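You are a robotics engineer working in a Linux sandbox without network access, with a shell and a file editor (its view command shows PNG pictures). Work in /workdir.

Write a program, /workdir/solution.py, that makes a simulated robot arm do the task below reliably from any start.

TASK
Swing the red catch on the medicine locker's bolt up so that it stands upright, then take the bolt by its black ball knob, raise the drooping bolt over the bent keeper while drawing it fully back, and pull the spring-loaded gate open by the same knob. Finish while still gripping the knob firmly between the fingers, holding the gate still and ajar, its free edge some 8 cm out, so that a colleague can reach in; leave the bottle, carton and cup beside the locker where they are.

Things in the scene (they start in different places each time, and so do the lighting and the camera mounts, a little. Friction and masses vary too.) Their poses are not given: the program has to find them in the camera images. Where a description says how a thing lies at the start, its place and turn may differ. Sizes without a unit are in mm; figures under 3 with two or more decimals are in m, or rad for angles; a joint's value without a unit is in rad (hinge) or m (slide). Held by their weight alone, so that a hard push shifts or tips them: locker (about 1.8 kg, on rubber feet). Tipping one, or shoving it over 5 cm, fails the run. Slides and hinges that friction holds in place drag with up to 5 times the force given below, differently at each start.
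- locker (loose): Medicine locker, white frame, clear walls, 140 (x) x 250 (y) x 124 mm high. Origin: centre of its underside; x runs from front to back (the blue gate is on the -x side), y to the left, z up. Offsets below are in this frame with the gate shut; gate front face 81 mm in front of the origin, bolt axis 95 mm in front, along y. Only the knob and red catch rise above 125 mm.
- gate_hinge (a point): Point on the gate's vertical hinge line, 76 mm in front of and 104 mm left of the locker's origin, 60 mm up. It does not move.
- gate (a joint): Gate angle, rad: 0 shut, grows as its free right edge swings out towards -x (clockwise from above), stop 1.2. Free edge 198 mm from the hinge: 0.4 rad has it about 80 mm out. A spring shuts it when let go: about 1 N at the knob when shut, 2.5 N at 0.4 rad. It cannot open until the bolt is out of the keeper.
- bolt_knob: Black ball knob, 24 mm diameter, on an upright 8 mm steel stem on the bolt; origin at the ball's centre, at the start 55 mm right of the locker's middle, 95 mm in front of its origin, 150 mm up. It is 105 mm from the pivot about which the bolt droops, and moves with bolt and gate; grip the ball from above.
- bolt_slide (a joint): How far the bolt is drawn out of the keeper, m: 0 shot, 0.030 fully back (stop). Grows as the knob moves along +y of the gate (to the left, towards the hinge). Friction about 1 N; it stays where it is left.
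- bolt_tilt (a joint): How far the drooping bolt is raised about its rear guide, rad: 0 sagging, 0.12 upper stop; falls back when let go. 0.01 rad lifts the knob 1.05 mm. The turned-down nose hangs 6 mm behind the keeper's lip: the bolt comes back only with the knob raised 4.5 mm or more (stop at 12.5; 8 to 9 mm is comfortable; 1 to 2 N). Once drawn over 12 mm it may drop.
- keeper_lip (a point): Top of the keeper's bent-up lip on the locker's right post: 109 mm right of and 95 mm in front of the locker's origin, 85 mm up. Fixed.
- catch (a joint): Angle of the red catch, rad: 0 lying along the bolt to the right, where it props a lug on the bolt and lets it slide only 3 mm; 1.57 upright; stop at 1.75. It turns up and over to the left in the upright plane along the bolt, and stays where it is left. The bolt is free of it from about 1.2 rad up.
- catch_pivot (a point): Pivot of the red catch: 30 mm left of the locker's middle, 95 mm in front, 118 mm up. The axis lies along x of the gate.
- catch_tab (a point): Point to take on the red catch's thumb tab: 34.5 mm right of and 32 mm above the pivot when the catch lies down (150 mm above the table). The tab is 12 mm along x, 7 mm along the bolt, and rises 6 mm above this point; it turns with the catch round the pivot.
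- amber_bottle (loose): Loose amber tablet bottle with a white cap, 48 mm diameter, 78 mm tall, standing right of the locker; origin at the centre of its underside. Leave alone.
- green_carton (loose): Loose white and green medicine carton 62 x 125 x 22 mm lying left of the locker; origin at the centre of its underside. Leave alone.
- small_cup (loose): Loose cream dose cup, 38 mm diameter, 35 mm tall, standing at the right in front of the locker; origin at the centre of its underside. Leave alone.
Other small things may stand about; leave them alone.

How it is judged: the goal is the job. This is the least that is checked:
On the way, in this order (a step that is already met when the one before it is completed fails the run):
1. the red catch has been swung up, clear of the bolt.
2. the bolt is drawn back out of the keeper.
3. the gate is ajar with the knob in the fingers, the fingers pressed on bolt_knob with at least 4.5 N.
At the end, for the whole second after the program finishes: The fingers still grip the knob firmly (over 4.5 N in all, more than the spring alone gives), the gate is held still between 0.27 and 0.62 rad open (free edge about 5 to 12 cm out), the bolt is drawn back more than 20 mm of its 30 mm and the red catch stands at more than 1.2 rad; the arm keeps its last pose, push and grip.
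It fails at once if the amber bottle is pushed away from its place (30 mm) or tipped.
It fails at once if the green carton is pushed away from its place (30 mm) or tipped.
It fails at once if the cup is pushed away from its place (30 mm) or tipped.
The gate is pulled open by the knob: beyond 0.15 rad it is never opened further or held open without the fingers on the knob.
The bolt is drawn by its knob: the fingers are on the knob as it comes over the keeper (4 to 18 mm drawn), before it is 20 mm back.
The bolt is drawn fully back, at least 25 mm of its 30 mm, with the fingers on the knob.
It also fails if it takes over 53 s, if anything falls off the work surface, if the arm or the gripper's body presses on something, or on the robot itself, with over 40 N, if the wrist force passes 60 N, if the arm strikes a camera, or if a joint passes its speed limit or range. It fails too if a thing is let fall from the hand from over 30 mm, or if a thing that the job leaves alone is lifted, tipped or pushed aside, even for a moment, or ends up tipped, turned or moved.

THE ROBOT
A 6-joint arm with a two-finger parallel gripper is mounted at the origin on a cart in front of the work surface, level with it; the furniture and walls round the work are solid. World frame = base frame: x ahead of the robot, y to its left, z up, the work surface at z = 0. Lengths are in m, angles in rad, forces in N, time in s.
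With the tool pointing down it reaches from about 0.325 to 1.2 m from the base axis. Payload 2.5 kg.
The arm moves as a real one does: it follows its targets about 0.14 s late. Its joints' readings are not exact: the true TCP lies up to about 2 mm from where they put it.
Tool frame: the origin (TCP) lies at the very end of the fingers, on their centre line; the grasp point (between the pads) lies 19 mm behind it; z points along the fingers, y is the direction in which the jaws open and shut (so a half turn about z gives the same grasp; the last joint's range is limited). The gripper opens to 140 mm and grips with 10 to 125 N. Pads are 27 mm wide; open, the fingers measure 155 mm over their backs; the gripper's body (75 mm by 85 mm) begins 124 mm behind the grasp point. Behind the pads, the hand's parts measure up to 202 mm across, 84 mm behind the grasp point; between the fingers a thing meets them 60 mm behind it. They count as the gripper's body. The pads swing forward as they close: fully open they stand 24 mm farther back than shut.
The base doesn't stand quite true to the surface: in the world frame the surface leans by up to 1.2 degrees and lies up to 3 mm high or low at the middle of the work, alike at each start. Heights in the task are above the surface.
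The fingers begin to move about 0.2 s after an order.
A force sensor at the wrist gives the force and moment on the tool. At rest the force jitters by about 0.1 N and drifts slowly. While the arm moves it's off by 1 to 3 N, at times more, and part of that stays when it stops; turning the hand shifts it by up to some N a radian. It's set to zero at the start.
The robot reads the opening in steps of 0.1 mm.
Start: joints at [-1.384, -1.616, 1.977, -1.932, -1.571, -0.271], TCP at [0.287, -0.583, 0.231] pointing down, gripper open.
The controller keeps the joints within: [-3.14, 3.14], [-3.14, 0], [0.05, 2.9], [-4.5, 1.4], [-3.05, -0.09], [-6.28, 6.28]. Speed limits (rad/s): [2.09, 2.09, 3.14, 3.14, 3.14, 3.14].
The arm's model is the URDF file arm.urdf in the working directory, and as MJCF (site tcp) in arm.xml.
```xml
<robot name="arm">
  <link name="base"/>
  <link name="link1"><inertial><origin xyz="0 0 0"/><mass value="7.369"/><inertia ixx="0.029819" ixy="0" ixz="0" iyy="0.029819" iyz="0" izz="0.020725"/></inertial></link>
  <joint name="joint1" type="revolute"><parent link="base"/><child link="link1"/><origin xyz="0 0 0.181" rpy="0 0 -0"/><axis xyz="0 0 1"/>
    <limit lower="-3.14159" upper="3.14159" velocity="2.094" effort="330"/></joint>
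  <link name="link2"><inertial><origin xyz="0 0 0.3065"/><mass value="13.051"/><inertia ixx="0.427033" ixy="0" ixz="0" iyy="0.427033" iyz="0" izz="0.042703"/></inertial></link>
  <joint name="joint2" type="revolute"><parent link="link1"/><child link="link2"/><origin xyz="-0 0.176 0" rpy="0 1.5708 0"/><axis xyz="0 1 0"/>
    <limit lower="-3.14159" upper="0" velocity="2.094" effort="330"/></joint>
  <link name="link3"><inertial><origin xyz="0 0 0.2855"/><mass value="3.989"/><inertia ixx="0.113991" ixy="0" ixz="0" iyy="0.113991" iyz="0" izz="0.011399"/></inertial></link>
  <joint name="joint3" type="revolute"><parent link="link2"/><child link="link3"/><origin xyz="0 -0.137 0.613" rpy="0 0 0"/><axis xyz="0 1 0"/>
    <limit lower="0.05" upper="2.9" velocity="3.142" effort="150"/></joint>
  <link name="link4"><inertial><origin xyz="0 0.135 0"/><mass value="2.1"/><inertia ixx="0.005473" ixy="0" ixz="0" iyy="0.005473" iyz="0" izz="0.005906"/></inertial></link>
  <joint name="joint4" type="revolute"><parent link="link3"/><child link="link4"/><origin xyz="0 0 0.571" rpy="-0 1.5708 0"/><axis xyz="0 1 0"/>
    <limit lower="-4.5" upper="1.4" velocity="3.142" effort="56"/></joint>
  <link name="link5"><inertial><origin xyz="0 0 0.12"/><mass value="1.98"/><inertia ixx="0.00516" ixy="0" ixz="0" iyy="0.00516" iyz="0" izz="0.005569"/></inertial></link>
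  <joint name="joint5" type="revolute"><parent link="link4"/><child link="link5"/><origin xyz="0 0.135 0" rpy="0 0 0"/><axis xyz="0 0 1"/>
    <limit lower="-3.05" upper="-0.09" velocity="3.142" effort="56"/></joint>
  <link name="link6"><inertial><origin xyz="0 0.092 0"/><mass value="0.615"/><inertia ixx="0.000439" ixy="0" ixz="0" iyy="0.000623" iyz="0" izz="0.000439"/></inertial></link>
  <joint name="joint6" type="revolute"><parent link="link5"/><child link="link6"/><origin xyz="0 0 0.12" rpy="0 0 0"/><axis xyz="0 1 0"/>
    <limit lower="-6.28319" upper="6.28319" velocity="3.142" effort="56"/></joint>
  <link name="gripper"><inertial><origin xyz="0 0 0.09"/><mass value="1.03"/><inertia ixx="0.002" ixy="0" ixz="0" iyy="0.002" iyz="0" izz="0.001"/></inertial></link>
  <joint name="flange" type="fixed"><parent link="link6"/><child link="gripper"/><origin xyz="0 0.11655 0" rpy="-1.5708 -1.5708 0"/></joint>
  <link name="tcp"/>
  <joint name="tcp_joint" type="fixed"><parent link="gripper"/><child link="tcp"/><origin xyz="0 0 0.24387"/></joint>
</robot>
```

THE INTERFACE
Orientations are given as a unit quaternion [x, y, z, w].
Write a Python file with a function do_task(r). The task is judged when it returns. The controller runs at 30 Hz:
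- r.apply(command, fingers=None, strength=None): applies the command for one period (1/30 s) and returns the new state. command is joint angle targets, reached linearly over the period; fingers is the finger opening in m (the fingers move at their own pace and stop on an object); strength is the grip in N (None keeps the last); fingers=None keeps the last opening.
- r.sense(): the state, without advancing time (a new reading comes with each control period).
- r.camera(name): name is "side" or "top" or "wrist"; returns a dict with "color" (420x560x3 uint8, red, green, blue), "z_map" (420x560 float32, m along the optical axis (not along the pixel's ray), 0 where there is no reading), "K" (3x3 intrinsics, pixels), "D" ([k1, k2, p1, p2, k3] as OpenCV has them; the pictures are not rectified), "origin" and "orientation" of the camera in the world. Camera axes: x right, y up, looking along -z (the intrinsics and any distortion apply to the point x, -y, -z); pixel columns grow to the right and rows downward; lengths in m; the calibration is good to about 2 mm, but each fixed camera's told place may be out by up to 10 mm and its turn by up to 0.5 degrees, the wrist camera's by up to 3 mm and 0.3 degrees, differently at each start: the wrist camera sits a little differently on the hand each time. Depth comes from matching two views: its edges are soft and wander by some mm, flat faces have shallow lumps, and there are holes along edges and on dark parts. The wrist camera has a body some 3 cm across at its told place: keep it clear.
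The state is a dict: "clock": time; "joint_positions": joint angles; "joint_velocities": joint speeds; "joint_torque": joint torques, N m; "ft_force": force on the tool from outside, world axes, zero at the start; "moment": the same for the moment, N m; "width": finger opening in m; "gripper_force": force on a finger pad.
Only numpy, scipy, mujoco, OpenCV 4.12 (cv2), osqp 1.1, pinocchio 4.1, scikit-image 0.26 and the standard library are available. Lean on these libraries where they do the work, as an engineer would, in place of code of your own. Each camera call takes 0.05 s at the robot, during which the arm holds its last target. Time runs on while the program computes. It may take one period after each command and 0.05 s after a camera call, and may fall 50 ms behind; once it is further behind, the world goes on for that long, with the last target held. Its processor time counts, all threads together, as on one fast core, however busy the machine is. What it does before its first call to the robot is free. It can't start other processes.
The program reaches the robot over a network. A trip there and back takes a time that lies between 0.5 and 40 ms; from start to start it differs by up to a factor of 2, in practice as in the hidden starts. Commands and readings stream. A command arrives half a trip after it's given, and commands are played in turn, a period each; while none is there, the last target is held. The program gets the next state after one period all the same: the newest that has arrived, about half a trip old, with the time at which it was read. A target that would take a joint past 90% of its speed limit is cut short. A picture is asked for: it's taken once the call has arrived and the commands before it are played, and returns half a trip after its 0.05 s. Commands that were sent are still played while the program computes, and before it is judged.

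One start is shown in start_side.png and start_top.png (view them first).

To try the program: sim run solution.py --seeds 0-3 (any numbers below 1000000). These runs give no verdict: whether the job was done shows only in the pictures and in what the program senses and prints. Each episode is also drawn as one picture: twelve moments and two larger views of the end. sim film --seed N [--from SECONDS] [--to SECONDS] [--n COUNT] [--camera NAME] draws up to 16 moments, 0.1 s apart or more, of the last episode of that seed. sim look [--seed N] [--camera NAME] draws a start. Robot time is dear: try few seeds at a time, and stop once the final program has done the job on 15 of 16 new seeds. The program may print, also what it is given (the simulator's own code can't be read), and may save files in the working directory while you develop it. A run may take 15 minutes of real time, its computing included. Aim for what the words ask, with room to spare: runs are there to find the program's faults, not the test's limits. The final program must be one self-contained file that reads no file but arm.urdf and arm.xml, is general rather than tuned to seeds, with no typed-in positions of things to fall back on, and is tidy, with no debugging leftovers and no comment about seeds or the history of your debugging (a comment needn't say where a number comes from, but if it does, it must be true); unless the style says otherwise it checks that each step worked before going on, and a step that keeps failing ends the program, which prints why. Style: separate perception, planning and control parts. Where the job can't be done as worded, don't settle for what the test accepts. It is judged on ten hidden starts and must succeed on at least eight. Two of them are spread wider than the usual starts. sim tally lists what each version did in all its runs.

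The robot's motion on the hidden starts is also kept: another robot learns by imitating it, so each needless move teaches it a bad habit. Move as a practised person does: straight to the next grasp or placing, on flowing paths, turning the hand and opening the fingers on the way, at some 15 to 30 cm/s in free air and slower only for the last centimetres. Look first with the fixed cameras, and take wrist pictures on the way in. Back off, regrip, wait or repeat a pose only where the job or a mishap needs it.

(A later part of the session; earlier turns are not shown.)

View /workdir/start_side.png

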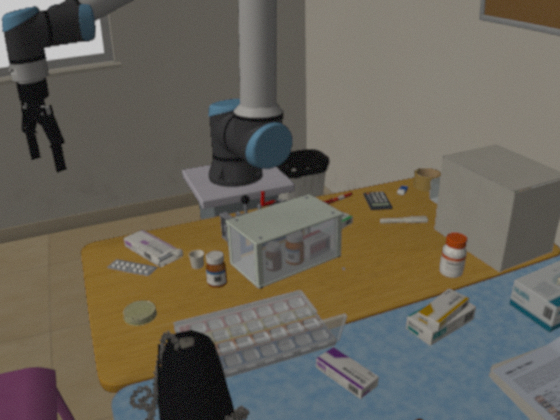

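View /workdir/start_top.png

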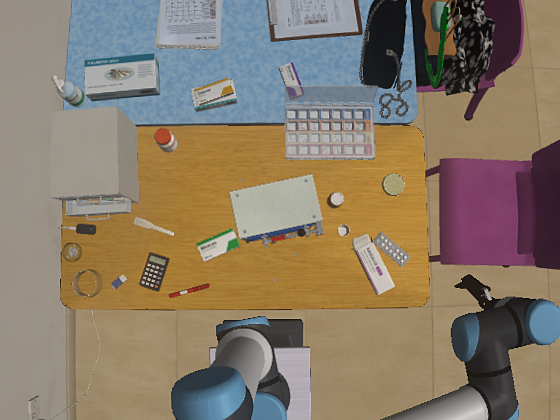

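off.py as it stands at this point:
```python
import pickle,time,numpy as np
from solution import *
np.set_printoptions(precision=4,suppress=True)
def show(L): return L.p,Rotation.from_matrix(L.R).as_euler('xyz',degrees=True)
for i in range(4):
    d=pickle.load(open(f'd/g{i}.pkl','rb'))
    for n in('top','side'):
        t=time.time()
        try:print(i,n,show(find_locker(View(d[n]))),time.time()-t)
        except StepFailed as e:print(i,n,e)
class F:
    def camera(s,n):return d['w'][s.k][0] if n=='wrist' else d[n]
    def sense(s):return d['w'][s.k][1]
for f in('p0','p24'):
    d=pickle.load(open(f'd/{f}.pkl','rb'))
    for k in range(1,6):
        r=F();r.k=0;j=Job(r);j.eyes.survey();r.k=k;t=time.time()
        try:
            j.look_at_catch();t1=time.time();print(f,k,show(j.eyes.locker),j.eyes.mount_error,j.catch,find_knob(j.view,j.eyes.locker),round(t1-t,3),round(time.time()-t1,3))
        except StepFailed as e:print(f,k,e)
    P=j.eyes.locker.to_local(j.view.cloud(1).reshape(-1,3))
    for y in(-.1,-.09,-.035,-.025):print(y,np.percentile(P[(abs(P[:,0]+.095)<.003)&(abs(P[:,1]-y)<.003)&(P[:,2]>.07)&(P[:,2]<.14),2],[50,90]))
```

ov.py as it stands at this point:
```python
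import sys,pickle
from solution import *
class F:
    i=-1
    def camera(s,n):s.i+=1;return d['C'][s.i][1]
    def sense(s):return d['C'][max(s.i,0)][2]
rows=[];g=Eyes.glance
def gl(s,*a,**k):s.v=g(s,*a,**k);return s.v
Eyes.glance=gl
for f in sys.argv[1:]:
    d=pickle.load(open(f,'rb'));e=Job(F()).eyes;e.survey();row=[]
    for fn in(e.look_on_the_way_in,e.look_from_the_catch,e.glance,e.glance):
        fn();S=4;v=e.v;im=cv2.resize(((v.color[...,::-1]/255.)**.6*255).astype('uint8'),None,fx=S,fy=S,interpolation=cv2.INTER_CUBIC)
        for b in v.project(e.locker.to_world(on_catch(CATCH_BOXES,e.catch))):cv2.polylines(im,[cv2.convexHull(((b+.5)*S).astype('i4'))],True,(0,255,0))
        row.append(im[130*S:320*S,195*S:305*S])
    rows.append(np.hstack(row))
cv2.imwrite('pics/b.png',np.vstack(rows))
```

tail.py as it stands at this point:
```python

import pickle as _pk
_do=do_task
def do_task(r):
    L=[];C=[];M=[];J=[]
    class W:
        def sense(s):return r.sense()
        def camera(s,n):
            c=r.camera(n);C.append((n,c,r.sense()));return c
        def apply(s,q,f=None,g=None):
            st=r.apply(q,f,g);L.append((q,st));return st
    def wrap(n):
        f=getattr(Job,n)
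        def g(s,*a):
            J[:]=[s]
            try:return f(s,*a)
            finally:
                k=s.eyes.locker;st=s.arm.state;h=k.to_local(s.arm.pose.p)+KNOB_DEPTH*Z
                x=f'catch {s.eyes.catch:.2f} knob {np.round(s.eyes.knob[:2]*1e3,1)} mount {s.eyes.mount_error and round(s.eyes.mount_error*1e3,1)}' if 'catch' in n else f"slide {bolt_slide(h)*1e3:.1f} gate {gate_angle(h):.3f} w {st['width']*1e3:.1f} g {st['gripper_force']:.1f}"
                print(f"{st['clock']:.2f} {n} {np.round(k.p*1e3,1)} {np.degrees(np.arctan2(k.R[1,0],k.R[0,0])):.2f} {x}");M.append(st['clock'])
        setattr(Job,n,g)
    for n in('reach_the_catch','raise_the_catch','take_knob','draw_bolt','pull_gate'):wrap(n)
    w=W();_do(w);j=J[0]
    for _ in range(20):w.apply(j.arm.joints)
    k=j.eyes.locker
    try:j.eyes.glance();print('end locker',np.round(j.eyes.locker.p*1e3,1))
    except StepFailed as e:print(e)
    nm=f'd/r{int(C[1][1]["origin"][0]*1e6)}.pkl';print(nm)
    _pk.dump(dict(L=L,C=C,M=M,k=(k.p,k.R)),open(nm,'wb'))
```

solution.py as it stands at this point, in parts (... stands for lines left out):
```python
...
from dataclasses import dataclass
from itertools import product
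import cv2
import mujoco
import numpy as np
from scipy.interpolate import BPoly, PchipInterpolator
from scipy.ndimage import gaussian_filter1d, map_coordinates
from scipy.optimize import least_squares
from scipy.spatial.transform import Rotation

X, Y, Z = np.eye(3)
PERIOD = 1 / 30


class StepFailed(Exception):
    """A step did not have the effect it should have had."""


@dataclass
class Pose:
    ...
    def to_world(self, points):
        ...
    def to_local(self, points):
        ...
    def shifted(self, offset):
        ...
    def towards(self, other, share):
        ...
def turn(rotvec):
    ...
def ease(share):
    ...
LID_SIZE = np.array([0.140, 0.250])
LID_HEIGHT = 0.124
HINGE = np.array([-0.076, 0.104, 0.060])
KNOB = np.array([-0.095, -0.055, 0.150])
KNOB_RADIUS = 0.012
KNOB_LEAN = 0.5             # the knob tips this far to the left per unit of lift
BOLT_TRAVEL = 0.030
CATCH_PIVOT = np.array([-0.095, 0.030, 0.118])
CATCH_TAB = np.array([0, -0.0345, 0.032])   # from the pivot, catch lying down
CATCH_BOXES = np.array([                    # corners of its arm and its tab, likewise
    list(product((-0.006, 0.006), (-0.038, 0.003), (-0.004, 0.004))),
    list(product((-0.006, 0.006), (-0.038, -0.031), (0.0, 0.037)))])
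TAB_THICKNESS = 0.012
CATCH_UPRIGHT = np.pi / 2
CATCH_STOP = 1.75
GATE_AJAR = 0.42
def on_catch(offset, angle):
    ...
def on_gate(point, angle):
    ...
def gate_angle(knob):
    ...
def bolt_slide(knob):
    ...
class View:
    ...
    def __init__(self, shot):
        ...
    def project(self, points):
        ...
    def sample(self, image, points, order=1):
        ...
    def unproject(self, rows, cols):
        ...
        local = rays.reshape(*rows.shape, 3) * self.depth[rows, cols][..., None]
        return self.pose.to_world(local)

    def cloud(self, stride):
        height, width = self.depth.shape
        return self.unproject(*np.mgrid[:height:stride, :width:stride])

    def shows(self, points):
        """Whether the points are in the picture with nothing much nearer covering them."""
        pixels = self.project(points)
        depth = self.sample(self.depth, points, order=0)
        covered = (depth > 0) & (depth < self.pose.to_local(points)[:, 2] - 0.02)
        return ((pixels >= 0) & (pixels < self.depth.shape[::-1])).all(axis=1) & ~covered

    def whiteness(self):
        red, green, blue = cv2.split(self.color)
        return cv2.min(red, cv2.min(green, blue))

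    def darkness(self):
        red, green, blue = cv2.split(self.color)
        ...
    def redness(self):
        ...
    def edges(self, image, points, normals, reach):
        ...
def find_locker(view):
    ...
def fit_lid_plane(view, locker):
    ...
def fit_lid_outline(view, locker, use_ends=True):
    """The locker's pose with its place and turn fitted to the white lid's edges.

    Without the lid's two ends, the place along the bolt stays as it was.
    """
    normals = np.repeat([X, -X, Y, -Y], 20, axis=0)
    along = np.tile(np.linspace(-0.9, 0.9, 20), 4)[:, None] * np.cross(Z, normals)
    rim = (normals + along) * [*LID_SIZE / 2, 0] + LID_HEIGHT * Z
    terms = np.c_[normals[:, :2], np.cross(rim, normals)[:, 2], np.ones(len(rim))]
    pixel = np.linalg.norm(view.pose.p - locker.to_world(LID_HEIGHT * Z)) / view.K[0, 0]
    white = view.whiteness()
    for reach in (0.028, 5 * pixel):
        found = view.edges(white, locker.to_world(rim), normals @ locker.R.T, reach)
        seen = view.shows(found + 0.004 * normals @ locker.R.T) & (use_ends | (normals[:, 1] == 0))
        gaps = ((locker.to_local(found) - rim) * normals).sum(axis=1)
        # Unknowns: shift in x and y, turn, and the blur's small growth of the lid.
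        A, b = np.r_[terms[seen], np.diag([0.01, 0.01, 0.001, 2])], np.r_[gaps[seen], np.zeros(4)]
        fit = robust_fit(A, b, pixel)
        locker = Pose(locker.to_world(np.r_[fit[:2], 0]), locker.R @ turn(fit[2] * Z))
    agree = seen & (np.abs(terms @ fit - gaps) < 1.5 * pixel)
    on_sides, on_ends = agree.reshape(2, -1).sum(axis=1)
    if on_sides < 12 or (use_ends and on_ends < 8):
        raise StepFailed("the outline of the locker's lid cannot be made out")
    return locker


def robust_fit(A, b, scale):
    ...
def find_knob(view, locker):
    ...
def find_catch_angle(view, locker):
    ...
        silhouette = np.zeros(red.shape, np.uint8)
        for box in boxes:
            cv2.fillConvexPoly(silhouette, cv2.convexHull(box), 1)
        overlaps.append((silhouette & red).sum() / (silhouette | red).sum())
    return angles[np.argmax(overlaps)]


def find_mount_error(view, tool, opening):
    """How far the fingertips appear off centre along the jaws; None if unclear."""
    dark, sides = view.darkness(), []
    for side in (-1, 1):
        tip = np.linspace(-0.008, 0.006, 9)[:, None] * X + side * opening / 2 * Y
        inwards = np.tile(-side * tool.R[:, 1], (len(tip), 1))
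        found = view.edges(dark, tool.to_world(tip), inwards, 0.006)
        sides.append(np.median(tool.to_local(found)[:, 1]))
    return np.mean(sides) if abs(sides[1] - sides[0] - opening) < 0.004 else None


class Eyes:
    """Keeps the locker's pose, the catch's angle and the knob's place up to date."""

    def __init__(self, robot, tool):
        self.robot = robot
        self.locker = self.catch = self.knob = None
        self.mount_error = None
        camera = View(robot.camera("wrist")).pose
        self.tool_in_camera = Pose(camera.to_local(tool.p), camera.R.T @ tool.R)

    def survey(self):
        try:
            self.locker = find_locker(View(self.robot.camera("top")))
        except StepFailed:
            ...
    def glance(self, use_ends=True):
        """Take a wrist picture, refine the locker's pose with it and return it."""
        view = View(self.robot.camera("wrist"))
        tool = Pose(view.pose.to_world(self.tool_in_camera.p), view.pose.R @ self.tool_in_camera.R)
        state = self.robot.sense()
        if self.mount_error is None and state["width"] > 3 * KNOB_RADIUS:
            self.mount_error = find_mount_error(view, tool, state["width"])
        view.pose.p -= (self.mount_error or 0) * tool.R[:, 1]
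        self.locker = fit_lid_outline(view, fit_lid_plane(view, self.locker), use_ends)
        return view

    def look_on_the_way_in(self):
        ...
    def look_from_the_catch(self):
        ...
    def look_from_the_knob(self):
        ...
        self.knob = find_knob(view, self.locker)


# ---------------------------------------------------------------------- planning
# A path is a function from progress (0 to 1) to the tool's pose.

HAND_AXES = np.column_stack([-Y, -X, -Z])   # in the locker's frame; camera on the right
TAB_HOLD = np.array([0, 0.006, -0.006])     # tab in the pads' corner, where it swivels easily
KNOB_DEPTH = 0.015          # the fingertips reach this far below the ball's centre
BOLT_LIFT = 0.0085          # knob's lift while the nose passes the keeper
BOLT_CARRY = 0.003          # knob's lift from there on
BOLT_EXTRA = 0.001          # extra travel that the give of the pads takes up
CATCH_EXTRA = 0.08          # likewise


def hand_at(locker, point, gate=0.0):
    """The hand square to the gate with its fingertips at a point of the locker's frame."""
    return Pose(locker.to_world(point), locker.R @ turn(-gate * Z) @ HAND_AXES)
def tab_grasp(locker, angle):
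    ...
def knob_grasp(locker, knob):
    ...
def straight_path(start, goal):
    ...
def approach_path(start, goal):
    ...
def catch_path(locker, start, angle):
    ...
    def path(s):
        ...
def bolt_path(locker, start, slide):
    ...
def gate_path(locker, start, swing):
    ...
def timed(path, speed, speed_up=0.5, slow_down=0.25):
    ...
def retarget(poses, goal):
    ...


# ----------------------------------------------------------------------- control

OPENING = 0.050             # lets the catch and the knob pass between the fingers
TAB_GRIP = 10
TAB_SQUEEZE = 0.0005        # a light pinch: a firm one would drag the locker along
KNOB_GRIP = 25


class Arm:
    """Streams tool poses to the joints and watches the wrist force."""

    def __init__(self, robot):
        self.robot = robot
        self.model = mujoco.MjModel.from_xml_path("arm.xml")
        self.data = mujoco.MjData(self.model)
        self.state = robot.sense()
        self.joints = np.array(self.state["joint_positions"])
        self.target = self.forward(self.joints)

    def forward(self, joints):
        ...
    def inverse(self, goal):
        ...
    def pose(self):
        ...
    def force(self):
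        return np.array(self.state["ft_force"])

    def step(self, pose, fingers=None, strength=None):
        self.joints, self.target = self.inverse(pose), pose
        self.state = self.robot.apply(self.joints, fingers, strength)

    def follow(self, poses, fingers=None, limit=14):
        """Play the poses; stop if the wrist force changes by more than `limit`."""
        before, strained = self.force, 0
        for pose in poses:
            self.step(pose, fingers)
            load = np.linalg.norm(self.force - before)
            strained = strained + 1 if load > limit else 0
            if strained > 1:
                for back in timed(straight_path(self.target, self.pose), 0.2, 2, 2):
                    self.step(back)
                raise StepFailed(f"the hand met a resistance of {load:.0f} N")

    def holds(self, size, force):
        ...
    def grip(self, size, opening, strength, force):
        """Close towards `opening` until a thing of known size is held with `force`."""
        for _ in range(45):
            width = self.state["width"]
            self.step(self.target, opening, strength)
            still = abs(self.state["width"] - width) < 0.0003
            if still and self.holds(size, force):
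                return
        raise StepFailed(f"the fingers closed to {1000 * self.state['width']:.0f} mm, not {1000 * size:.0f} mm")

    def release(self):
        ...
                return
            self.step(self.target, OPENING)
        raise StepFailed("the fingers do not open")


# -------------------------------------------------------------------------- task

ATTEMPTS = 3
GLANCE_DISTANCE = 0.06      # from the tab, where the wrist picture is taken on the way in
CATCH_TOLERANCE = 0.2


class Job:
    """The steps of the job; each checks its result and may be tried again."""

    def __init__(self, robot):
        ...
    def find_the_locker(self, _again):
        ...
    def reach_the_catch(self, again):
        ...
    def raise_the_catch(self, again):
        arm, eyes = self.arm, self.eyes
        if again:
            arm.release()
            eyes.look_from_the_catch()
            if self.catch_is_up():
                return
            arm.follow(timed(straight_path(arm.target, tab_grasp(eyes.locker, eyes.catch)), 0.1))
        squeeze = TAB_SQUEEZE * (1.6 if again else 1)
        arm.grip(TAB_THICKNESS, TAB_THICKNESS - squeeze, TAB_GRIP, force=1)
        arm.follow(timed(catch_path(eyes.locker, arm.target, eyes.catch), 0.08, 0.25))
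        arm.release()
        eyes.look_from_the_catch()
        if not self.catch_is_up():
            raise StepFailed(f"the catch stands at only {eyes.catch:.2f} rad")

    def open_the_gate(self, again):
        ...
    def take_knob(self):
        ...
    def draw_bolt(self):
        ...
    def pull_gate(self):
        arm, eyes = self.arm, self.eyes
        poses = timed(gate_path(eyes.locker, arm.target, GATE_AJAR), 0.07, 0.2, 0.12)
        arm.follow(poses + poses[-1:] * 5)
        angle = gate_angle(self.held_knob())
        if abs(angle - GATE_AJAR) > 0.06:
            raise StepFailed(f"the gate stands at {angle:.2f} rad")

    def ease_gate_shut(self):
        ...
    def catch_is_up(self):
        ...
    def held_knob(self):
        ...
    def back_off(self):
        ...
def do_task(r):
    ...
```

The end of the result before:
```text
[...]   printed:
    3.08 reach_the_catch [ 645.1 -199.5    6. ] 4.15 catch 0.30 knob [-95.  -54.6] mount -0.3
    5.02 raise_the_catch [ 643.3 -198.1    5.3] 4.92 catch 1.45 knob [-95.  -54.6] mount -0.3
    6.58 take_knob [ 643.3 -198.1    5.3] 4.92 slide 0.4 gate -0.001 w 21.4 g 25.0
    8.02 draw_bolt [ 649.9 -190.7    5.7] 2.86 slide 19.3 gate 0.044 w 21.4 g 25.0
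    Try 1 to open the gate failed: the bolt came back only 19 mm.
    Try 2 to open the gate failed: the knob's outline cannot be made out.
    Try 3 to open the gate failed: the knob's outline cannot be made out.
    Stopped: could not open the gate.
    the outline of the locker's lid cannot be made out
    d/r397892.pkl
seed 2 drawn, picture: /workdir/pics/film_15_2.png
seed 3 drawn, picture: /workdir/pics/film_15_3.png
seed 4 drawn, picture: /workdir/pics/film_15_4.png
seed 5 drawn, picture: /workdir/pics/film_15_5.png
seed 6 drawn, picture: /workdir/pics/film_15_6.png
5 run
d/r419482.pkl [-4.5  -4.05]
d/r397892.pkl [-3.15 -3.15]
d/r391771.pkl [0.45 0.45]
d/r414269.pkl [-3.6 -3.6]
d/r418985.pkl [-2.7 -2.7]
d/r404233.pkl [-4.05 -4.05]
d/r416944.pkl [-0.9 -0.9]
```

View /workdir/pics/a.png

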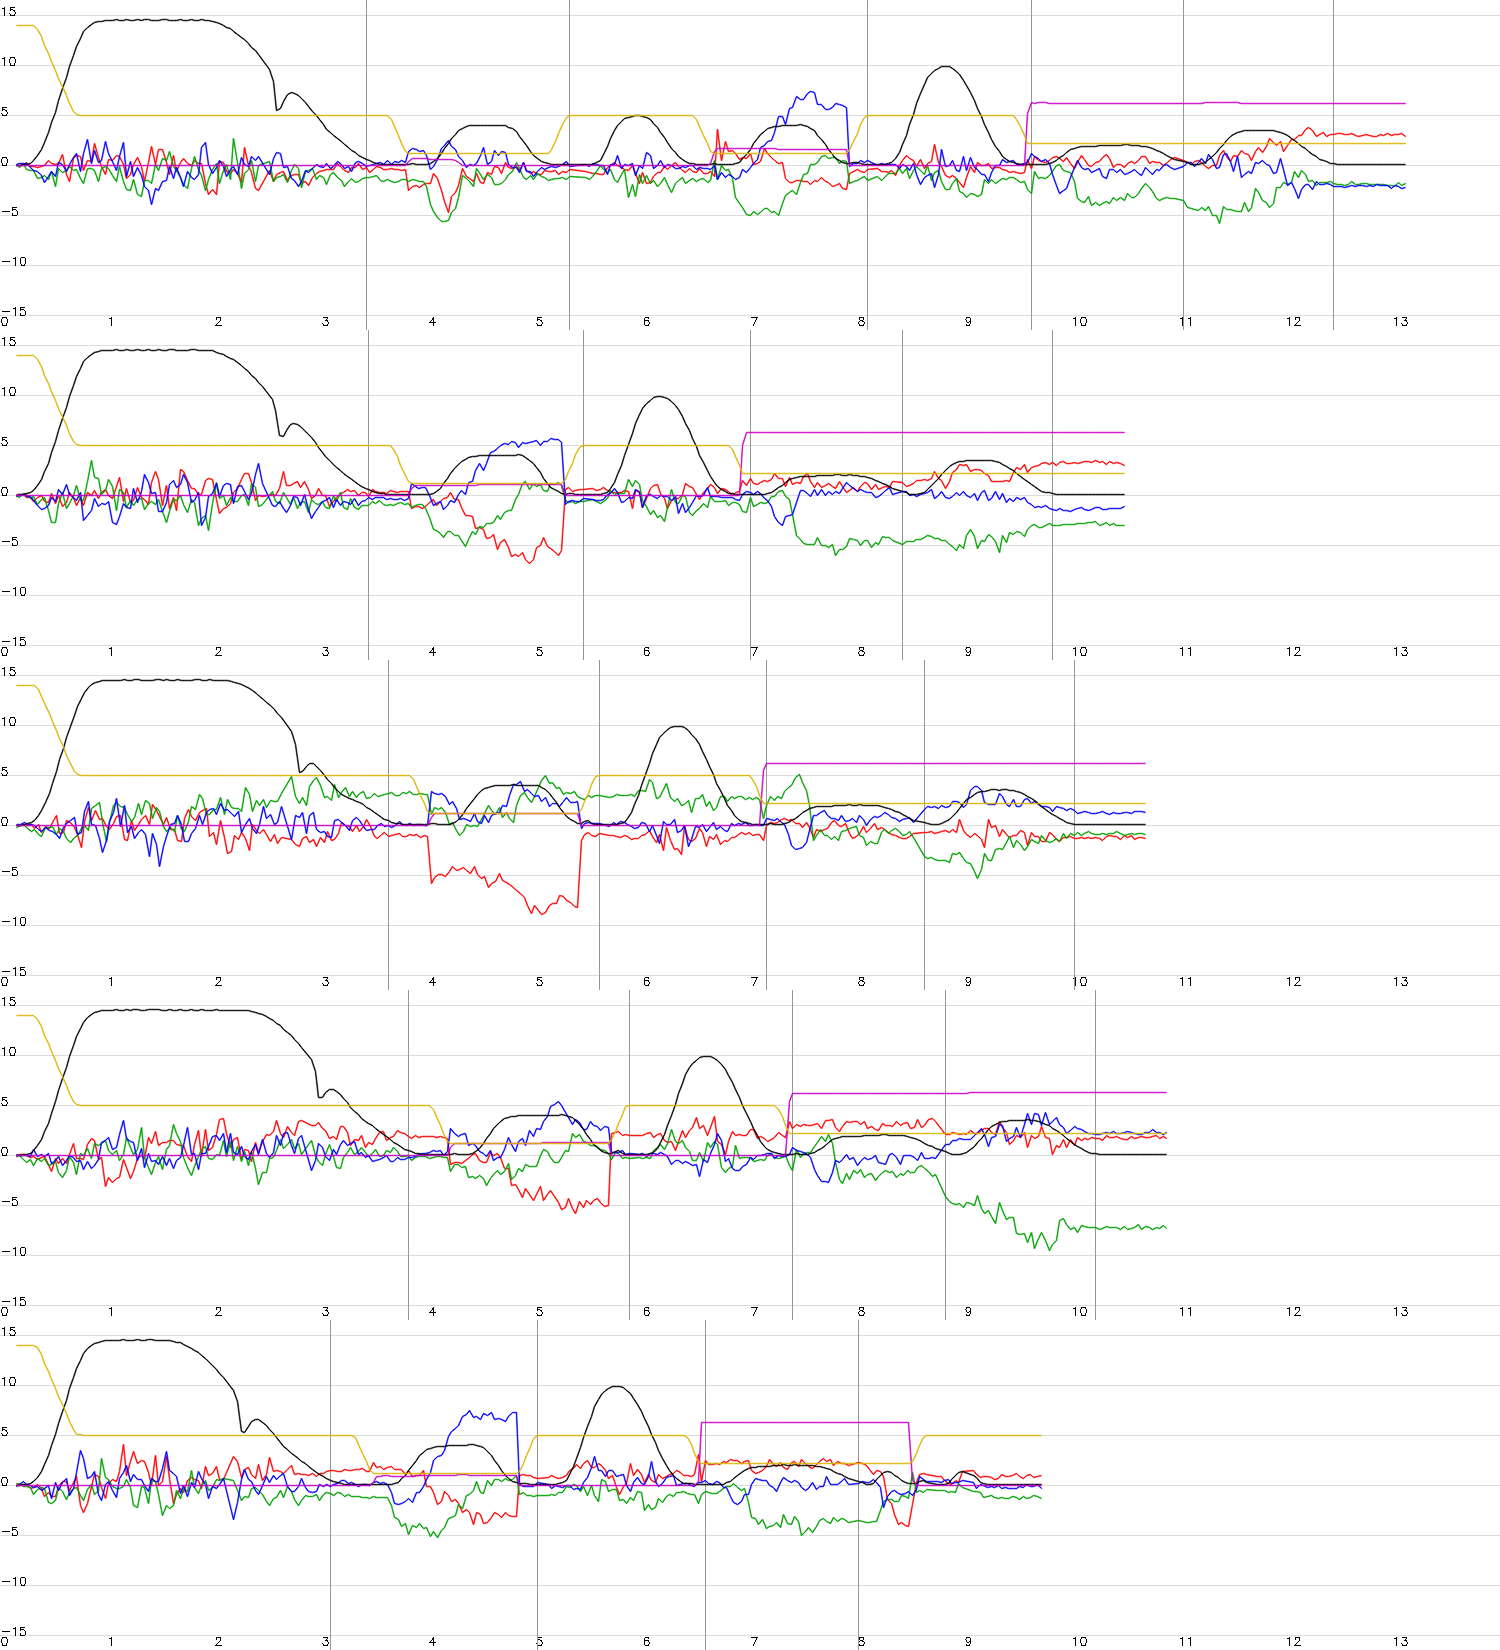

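```bash
cd /workdir; cat > ov2.py <<'E'
import sys,pickle
from solution import *
class F:
    i=-1
    def camera(s,n):s.i+=1;return d['C'][s.i][1]
    def sense(s):return d['C'][max(s.i,0)][2]
ed=View.edges;pts=[]
def e2(s,*a):
    r=ed(s,*a);pts.append((s,r,a[-1]));return r
View.edges=e2
d=pickle.load(open(sys.argv[1],'rb'));e=Job(F()).eyes;e.survey();row=[]
for fn in(e.look_on_the_way_in,e.look_from_the_catch,e.glance,e.look_from_the_knob):
    pts.clear()
    try:fn()
    except StepFailed as x:print(x)
    print(e.locker.p,e.knob)
    S=2;v=pts[0][0];im=cv2.resize(((v.color[...,::-1]/255.)**.7*255).astype('uint8'),None,fx=S,fy=S,interpolation=cv2.INTER_CUBIC)
    for _,r,re in pts:
        for u in v.project(r):cv2.circle(im,tuple(((u+.5)*S).astype(int)),3 if re>.02 else 1,(0,0,255) if re>.02 else (0,255,0),-1)
    cv2.polylines(im,[((v.project(e.locker.to_world(np.array([[.07,.125,.124],[-.07,.125,.124],[-.07,-.125,.124],[.07,-.125,.124]])))+.5)*S).astype('i4')],True,(255,0,0))
    row.append(im[:750,:800])
cv2.imwrite('pics/b.png',np.vstack([np.hstack(row[:2]),np.hstack(row[2:])]))
E
python3 ov2.py d/r397892.pkl
```

View /workdir/pics/b.png

```text
[ 0.64508592 -0.19948585  0.00601483] [-0.095      -0.05457001  0.15      ]
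[ 0.64334406 -0.1980917   0.00530075] [-0.095      -0.05457001  0.15      ]
the outline of the locker's lid cannot be made out
[ 0.64334406 -0.1980917   0.00530075] [-0.095      -0.05457001  0.15      ]
[ 0.65177752 -0.19169559  0.00577657] [-0.10237328 -0.03139127  0.15      ]
```

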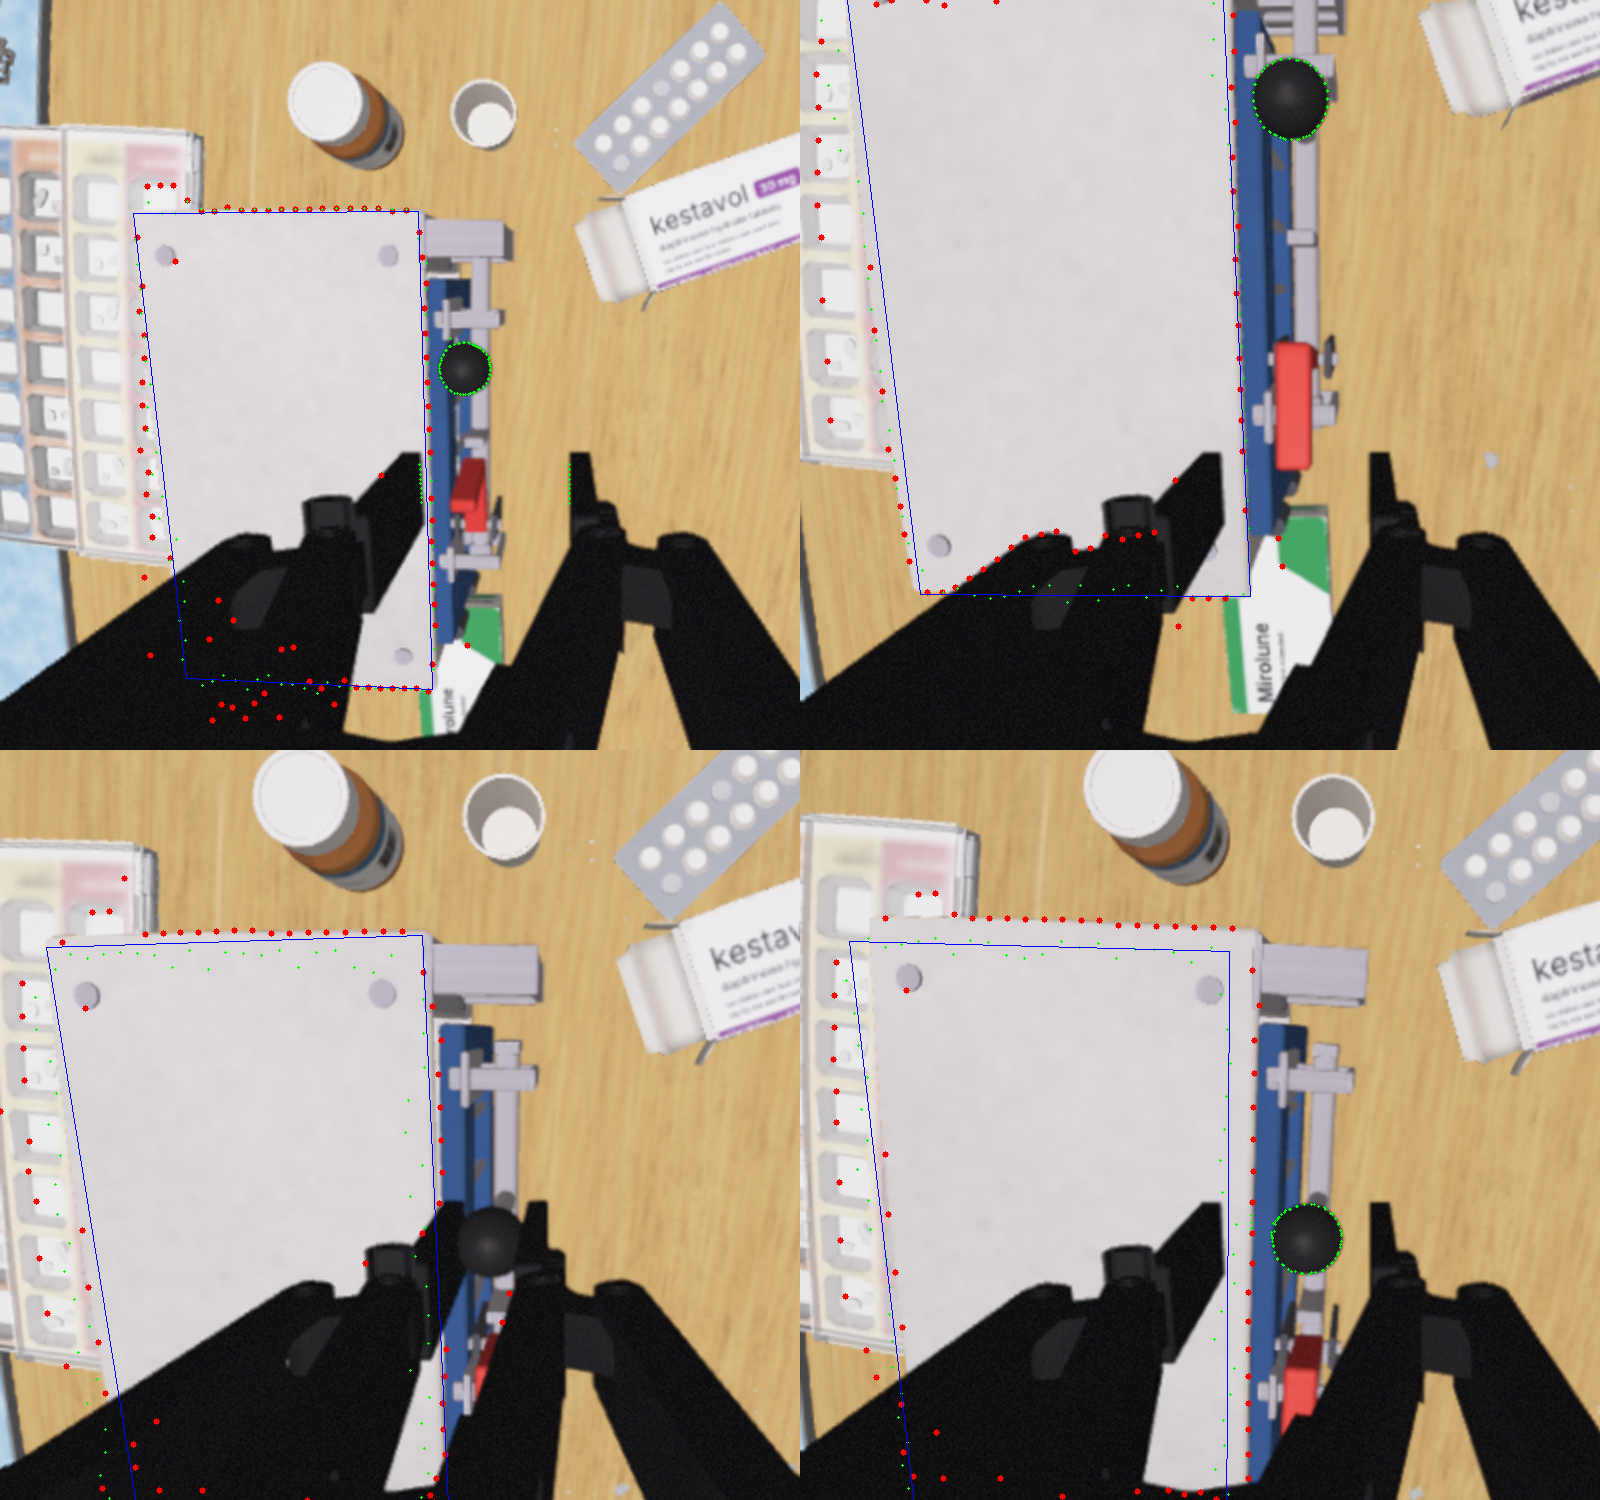

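```bash
cd /workdir; python3 - <<'E'
s=open('solution.py').read()
def R(a,b):
    global s
    assert s.count(a)==1,a
    s=s.replace(a,b)
def B(a,b,c):
    global s
    i=s.index(a);j=s.index(b,i);s=s[:i]+c+s[j:]
B('    def shows(','    def whiteness','''    def beyond(self, points):
        """How far behind the points the seen surface lies; NaN where nothing is read."""
        pixels = self.project(points)
        depth = self.sample(self.depth, points, order=0)
        read = (depth > 0) & ((pixels >= 0) & (pixels < self.depth.shape[::-1])).all(axis=1)
        return np.where(read, depth - self.pose.to_local(points)[:, 2], np.nan)

''')
B('    terms = np.c_[normals[:, :2]','    agree =','''    terms = np.c_[normals[:, :2], np.cross(rim, normals)[:, 2]]
    damping = np.diag([0.01, 0.01, 0.001])
    pixel = np.linalg.norm(view.pose.p - locker.to_world(LID_HEIGHT * Z)) / view.K[0, 0]
    white = view.whiteness()
    for reach in (0.028, 5 * pixel):
        outwards = normals @ locker.R.T
        found = view.edges(white, locker.to_world(rim), outwards, reach)
        inside, outside = found - 5 * pixel * outwards, found + 2 * pixel * outwards
        on_lid = np.abs(view.beyond(inside)) < 0.025
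        covered = view.beyond(found + 5 * pixel * outwards) < -0.02
        distinct = view.sample(white, outside) < 0.75 * view.sample(white, inside)
        seen = on_lid & distinct & ~covered & (use_ends | (normals[:, 1] == 0))
        gaps = ((locker.to_local(found) - rim) * normals).sum(axis=1)
        fit = robust_fit(np.r_[terms[seen], damping], np.r_[gaps[seen], np.zeros(3)], pixel)
        locker = Pose(locker.to_world(np.r_[fit[:2], 0]), locker.R @ turn(fit[2] * Z))
''')
R('if on_sides < 12 or (use_ends and on_ends < 8):','if on_sides < 4 or (use_ends and on_ends < 4) or agree.sum() < 10:')
B('def find_mount_error','class Eyes','''def find_mount_error(view, tool, opening):
    """How far the fingertips appear out of place, in tool axes; None if unclear."""
    dark = view.darkness()

    def offset(points, normal, reach):
        normals = np.tile(tool.R @ normal, (len(points), 1))
        found = view.edges(dark, tool.to_world(points), normals, reach)
        return np.median(tool.to_local(found) - points, axis=0)

    along = np.outer(np.linspace(-0.008, 0.006, 9), X)
    faces = [offset(along + side * opening / 2 * Y, -side * Y, 0.006) for side in (-1, 1)]
    sideways = np.mean(faces, axis=0)
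    across = np.outer(opening / 2 + np.linspace(0.002, 0.006, 5), Y)
    flanks = [offset(sideways + side * across + PAD_WIDTH / 2 * X, X, 0.008) for side in (-1, 1)]
    if np.linalg.norm(faces[1] - faces[0]) > 0.004 or np.linalg.norm(flanks[1] - flanks[0]) > 0.002:
        return None
    return sideways + np.mean(flanks, axis=0)


''')
R('PERIOD = 1 / 30\n','PERIOD = 1 / 30\nPAD_WIDTH = 0.027\n')
R('''        view.pose.p -= (self.mount_error or 0) * tool.R[:, 1]
''','''        if self.mount_error is not None:
            view.pose.p -= tool.R @ self.mount_error
''')
R('[0, 0.006, -0.006])   ','[0, 0.0055, -0.007])  ')
R('BOLT_EXTRA = 0.001 ','BOLT_EXTRA = 0.0007')
B('    def follow(','            load =','''    def follow(self, poses, fingers=None, give=np.zeros(3)):
        """Play the poses, yielding a little to loads along the tool axis `give`."""
        before, strained, offset = self.force, 0, 0.0
        for pose in poses:
            axis = pose.R @ give
            offset += GIVE_RATE * PERIOD * (self.force - self.free_force) @ axis
            offset = np.clip(offset, -GIVE_RANGE, GIVE_RANGE)
            self.step(Pose(pose.p + offset * axis, pose.R), fingers)
''')
R('load > limit','load > FORCE_LIMIT')
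R('KNOB_GRIP = 25\n','''KNOB_GRIP = 25
FORCE_LIMIT = 14            # a motion stops when the wrist force changes by more
GIVE_RATE = 0.0004          # m/s per N
GIVE_RANGE = 0.002
''')
R('''        self.target = self.forward(self.joints)
''','''        self.target = self.forward(self.joints)
        self.free_force = self.force        # the reading with nothing in the hand
''')
R('''            self.step(self.target, opening, strength)
''','''            if width > size + 0.006:
                self.free_force = (self.free_force + self.force) / 2
            self.step(self.target, opening, strength)
''')
R('0.08, 0.25))','0.08, 0.25), give=Y)')
R('poses[-1:] * 5)','poses[-1:] * 3, give=X)\n        arm.follow([arm.target] * 4)')
R('poses + poses[-1:] * 3, give=X)\n        arm.follow([arm.target] * 4)','poses, give=X)\n        arm.follow([arm.target] * LAG_PERIODS)')
R('ATTEMPTS = 3\n','ATTEMPTS = 3\nLAG_PERIODS = 6             # for the arm to catch up with its last target\n')
open('solution.py','w').write(s)
s=open('tail.py').read()
R('s.eyes.mount_error and round(s.eyes.mount_error*1e3,1)','s.eyes.mount_error is not None and np.round(s.eyes.mount_error[:2]*1e3,1)')
R('        setattr','        g.__name__=n;setattr')
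R('_do=do_task','_do=do_task;np.set_printoptions(suppress=True)')
open('tail.py','w').write(s)
E
cat > rep.py <<'E'
import sys,pickle,glob
src=open('solution.py').read().replace("    if on_sides < 4","    print(f'<{on_sides},{on_ends}>',end='')\n    if on_sides < 4");exec(src)
np.set_printoptions(suppress=True,precision=1)
class F:
    i=-1
    def camera(s,n):s.i+=1;return d['C'][s.i][1]
    def sense(s):return d['C'][max(s.i,0)][2]
for f in sys.argv[1:] or glob.glob('d/r*'):
    d=pickle.load(open(f,'rb'));e=Job(F()).eyes;print(f)
    for fn in(e.survey,e.look_on_the_way_in,e.look_from_the_catch,e.glance):
        try:fn();print(e.locker.p*1e3,round(np.degrees(np.arctan2(e.locker.R[1,0],e.locker.R[0,0])),1),end=' ')
        except StepFailed as x:print('FAIL',end=' ')
    print(e.mount_error*1e3)
E
python3 rep.py; python3 off.py 2>&1 | grep -E '^[0-9]'
```

```text
d/r419482.pkl
<38,39>[629.7 -67.8   1.3] 1.2 <18,20>[626.9 -70.1   3.1] 0.8 <14,0>[626.1 -71.8   2.8] -0.1 <9,17>[626.4 -70.3   3.2] 0.8 [-4.2 -0.5 -0. ]
d/r397892.pkl
<33,38>[ 642.3 -202.2    5.3] 4.6 <14,21>[ 645.7 -203.4    6. ] 3.8 <18,0>[ 644.6 -203.     5.3] 3.9 <9,15>[ 641.2 -204.2    5.7] 3.4 [-3.2 -0.3  0. ]
d/r391771.pkl
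<39,38>[656.4  23.1  -3.3] -5.6 <18,19>[656.9  21.2  -0. ] -6.1 <18,0>[655.5  20.8  -0.3] -6.2 <13,16>[657.5  21.2   0.1] -6.2 [ 0.4 -0.   0. ]
d/r414269.pkl
<39,39>[573.3 -47.4  -2.4] 26.7 <16,19>[583.4 -62.6   2.4] 26.1 <12,0>[584.3 -64.4   2.2] 24.9 <15,18>[583.7 -62.5   2.4] 26.1 [-3.6 -3.3  0. ]
d/r418985.pkl
<39,36>[542.1 -43.    3.2] -2.6 <18,27>[543.5 -36.4   5.6] -3.5 <15,0>[541.2 -34.9   4.7] -3.0 <15,20>[542.5 -36.6   5.1] -3.6 [-2.6 -1.2 -0. ]
d/r404233.pkl
<39,33>[565.8 -78.2   6.4] -15.1 <17,29>[558.5 -82.    2.6] -16.1 <19,0>[556.5 -81.5   2. ] -15.8 <19,5>[556.5 -80.8   1.9] -15.8 [-4.  -0.1  0. ]
d/r416944.pkl
<40,37>[627.3 -50.7  -9.3] -17.1 <19,20>[635.  -56.7  -0.8] -17.5 <18,0>[633.9 -56.8  -1.2] -17.5 <8,20>[631.9 -56.   -0.6] -17.5 [-0.8 -0.6  0. ]
0 top (array([ 0.6298, -0.0676,  0.0003]), array([0.    , 0.    , 1.3651])) 0.01956963539123535
0 side (array([ 0.6217, -0.0649, -0.0014]), array([0.    , 0.    , 1.9461])) 0.016370534896850586
1 top (array([ 0.542 , -0.0431,  0.0028]), array([ 0.    ,  0.    , -2.6129])) 0.014035224914550781
1 side (array([ 0.5481, -0.0282, -0.0079]), array([ 0.    ,  0.    , -4.0884])) 0.014653444290161133
2 top (array([ 0.5733, -0.0475, -0.0029]), array([ 0.    ,  0.    , 26.6478])) 0.014815568923950195
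2 side (array([ 0.5866, -0.0614, -0.0023]), array([ 0.    ,  0.    , 26.1846])) 0.015715837478637695
3 top (array([ 0.5657, -0.0778,  0.0062]), array([  0.   ,   0.   , -15.225])) 0.014339923858642578
3 side (array([ 0.5677, -0.0786, -0.0086]), array([  0.    ,   0.    , -14.8044])) 0.014107704162597656
```

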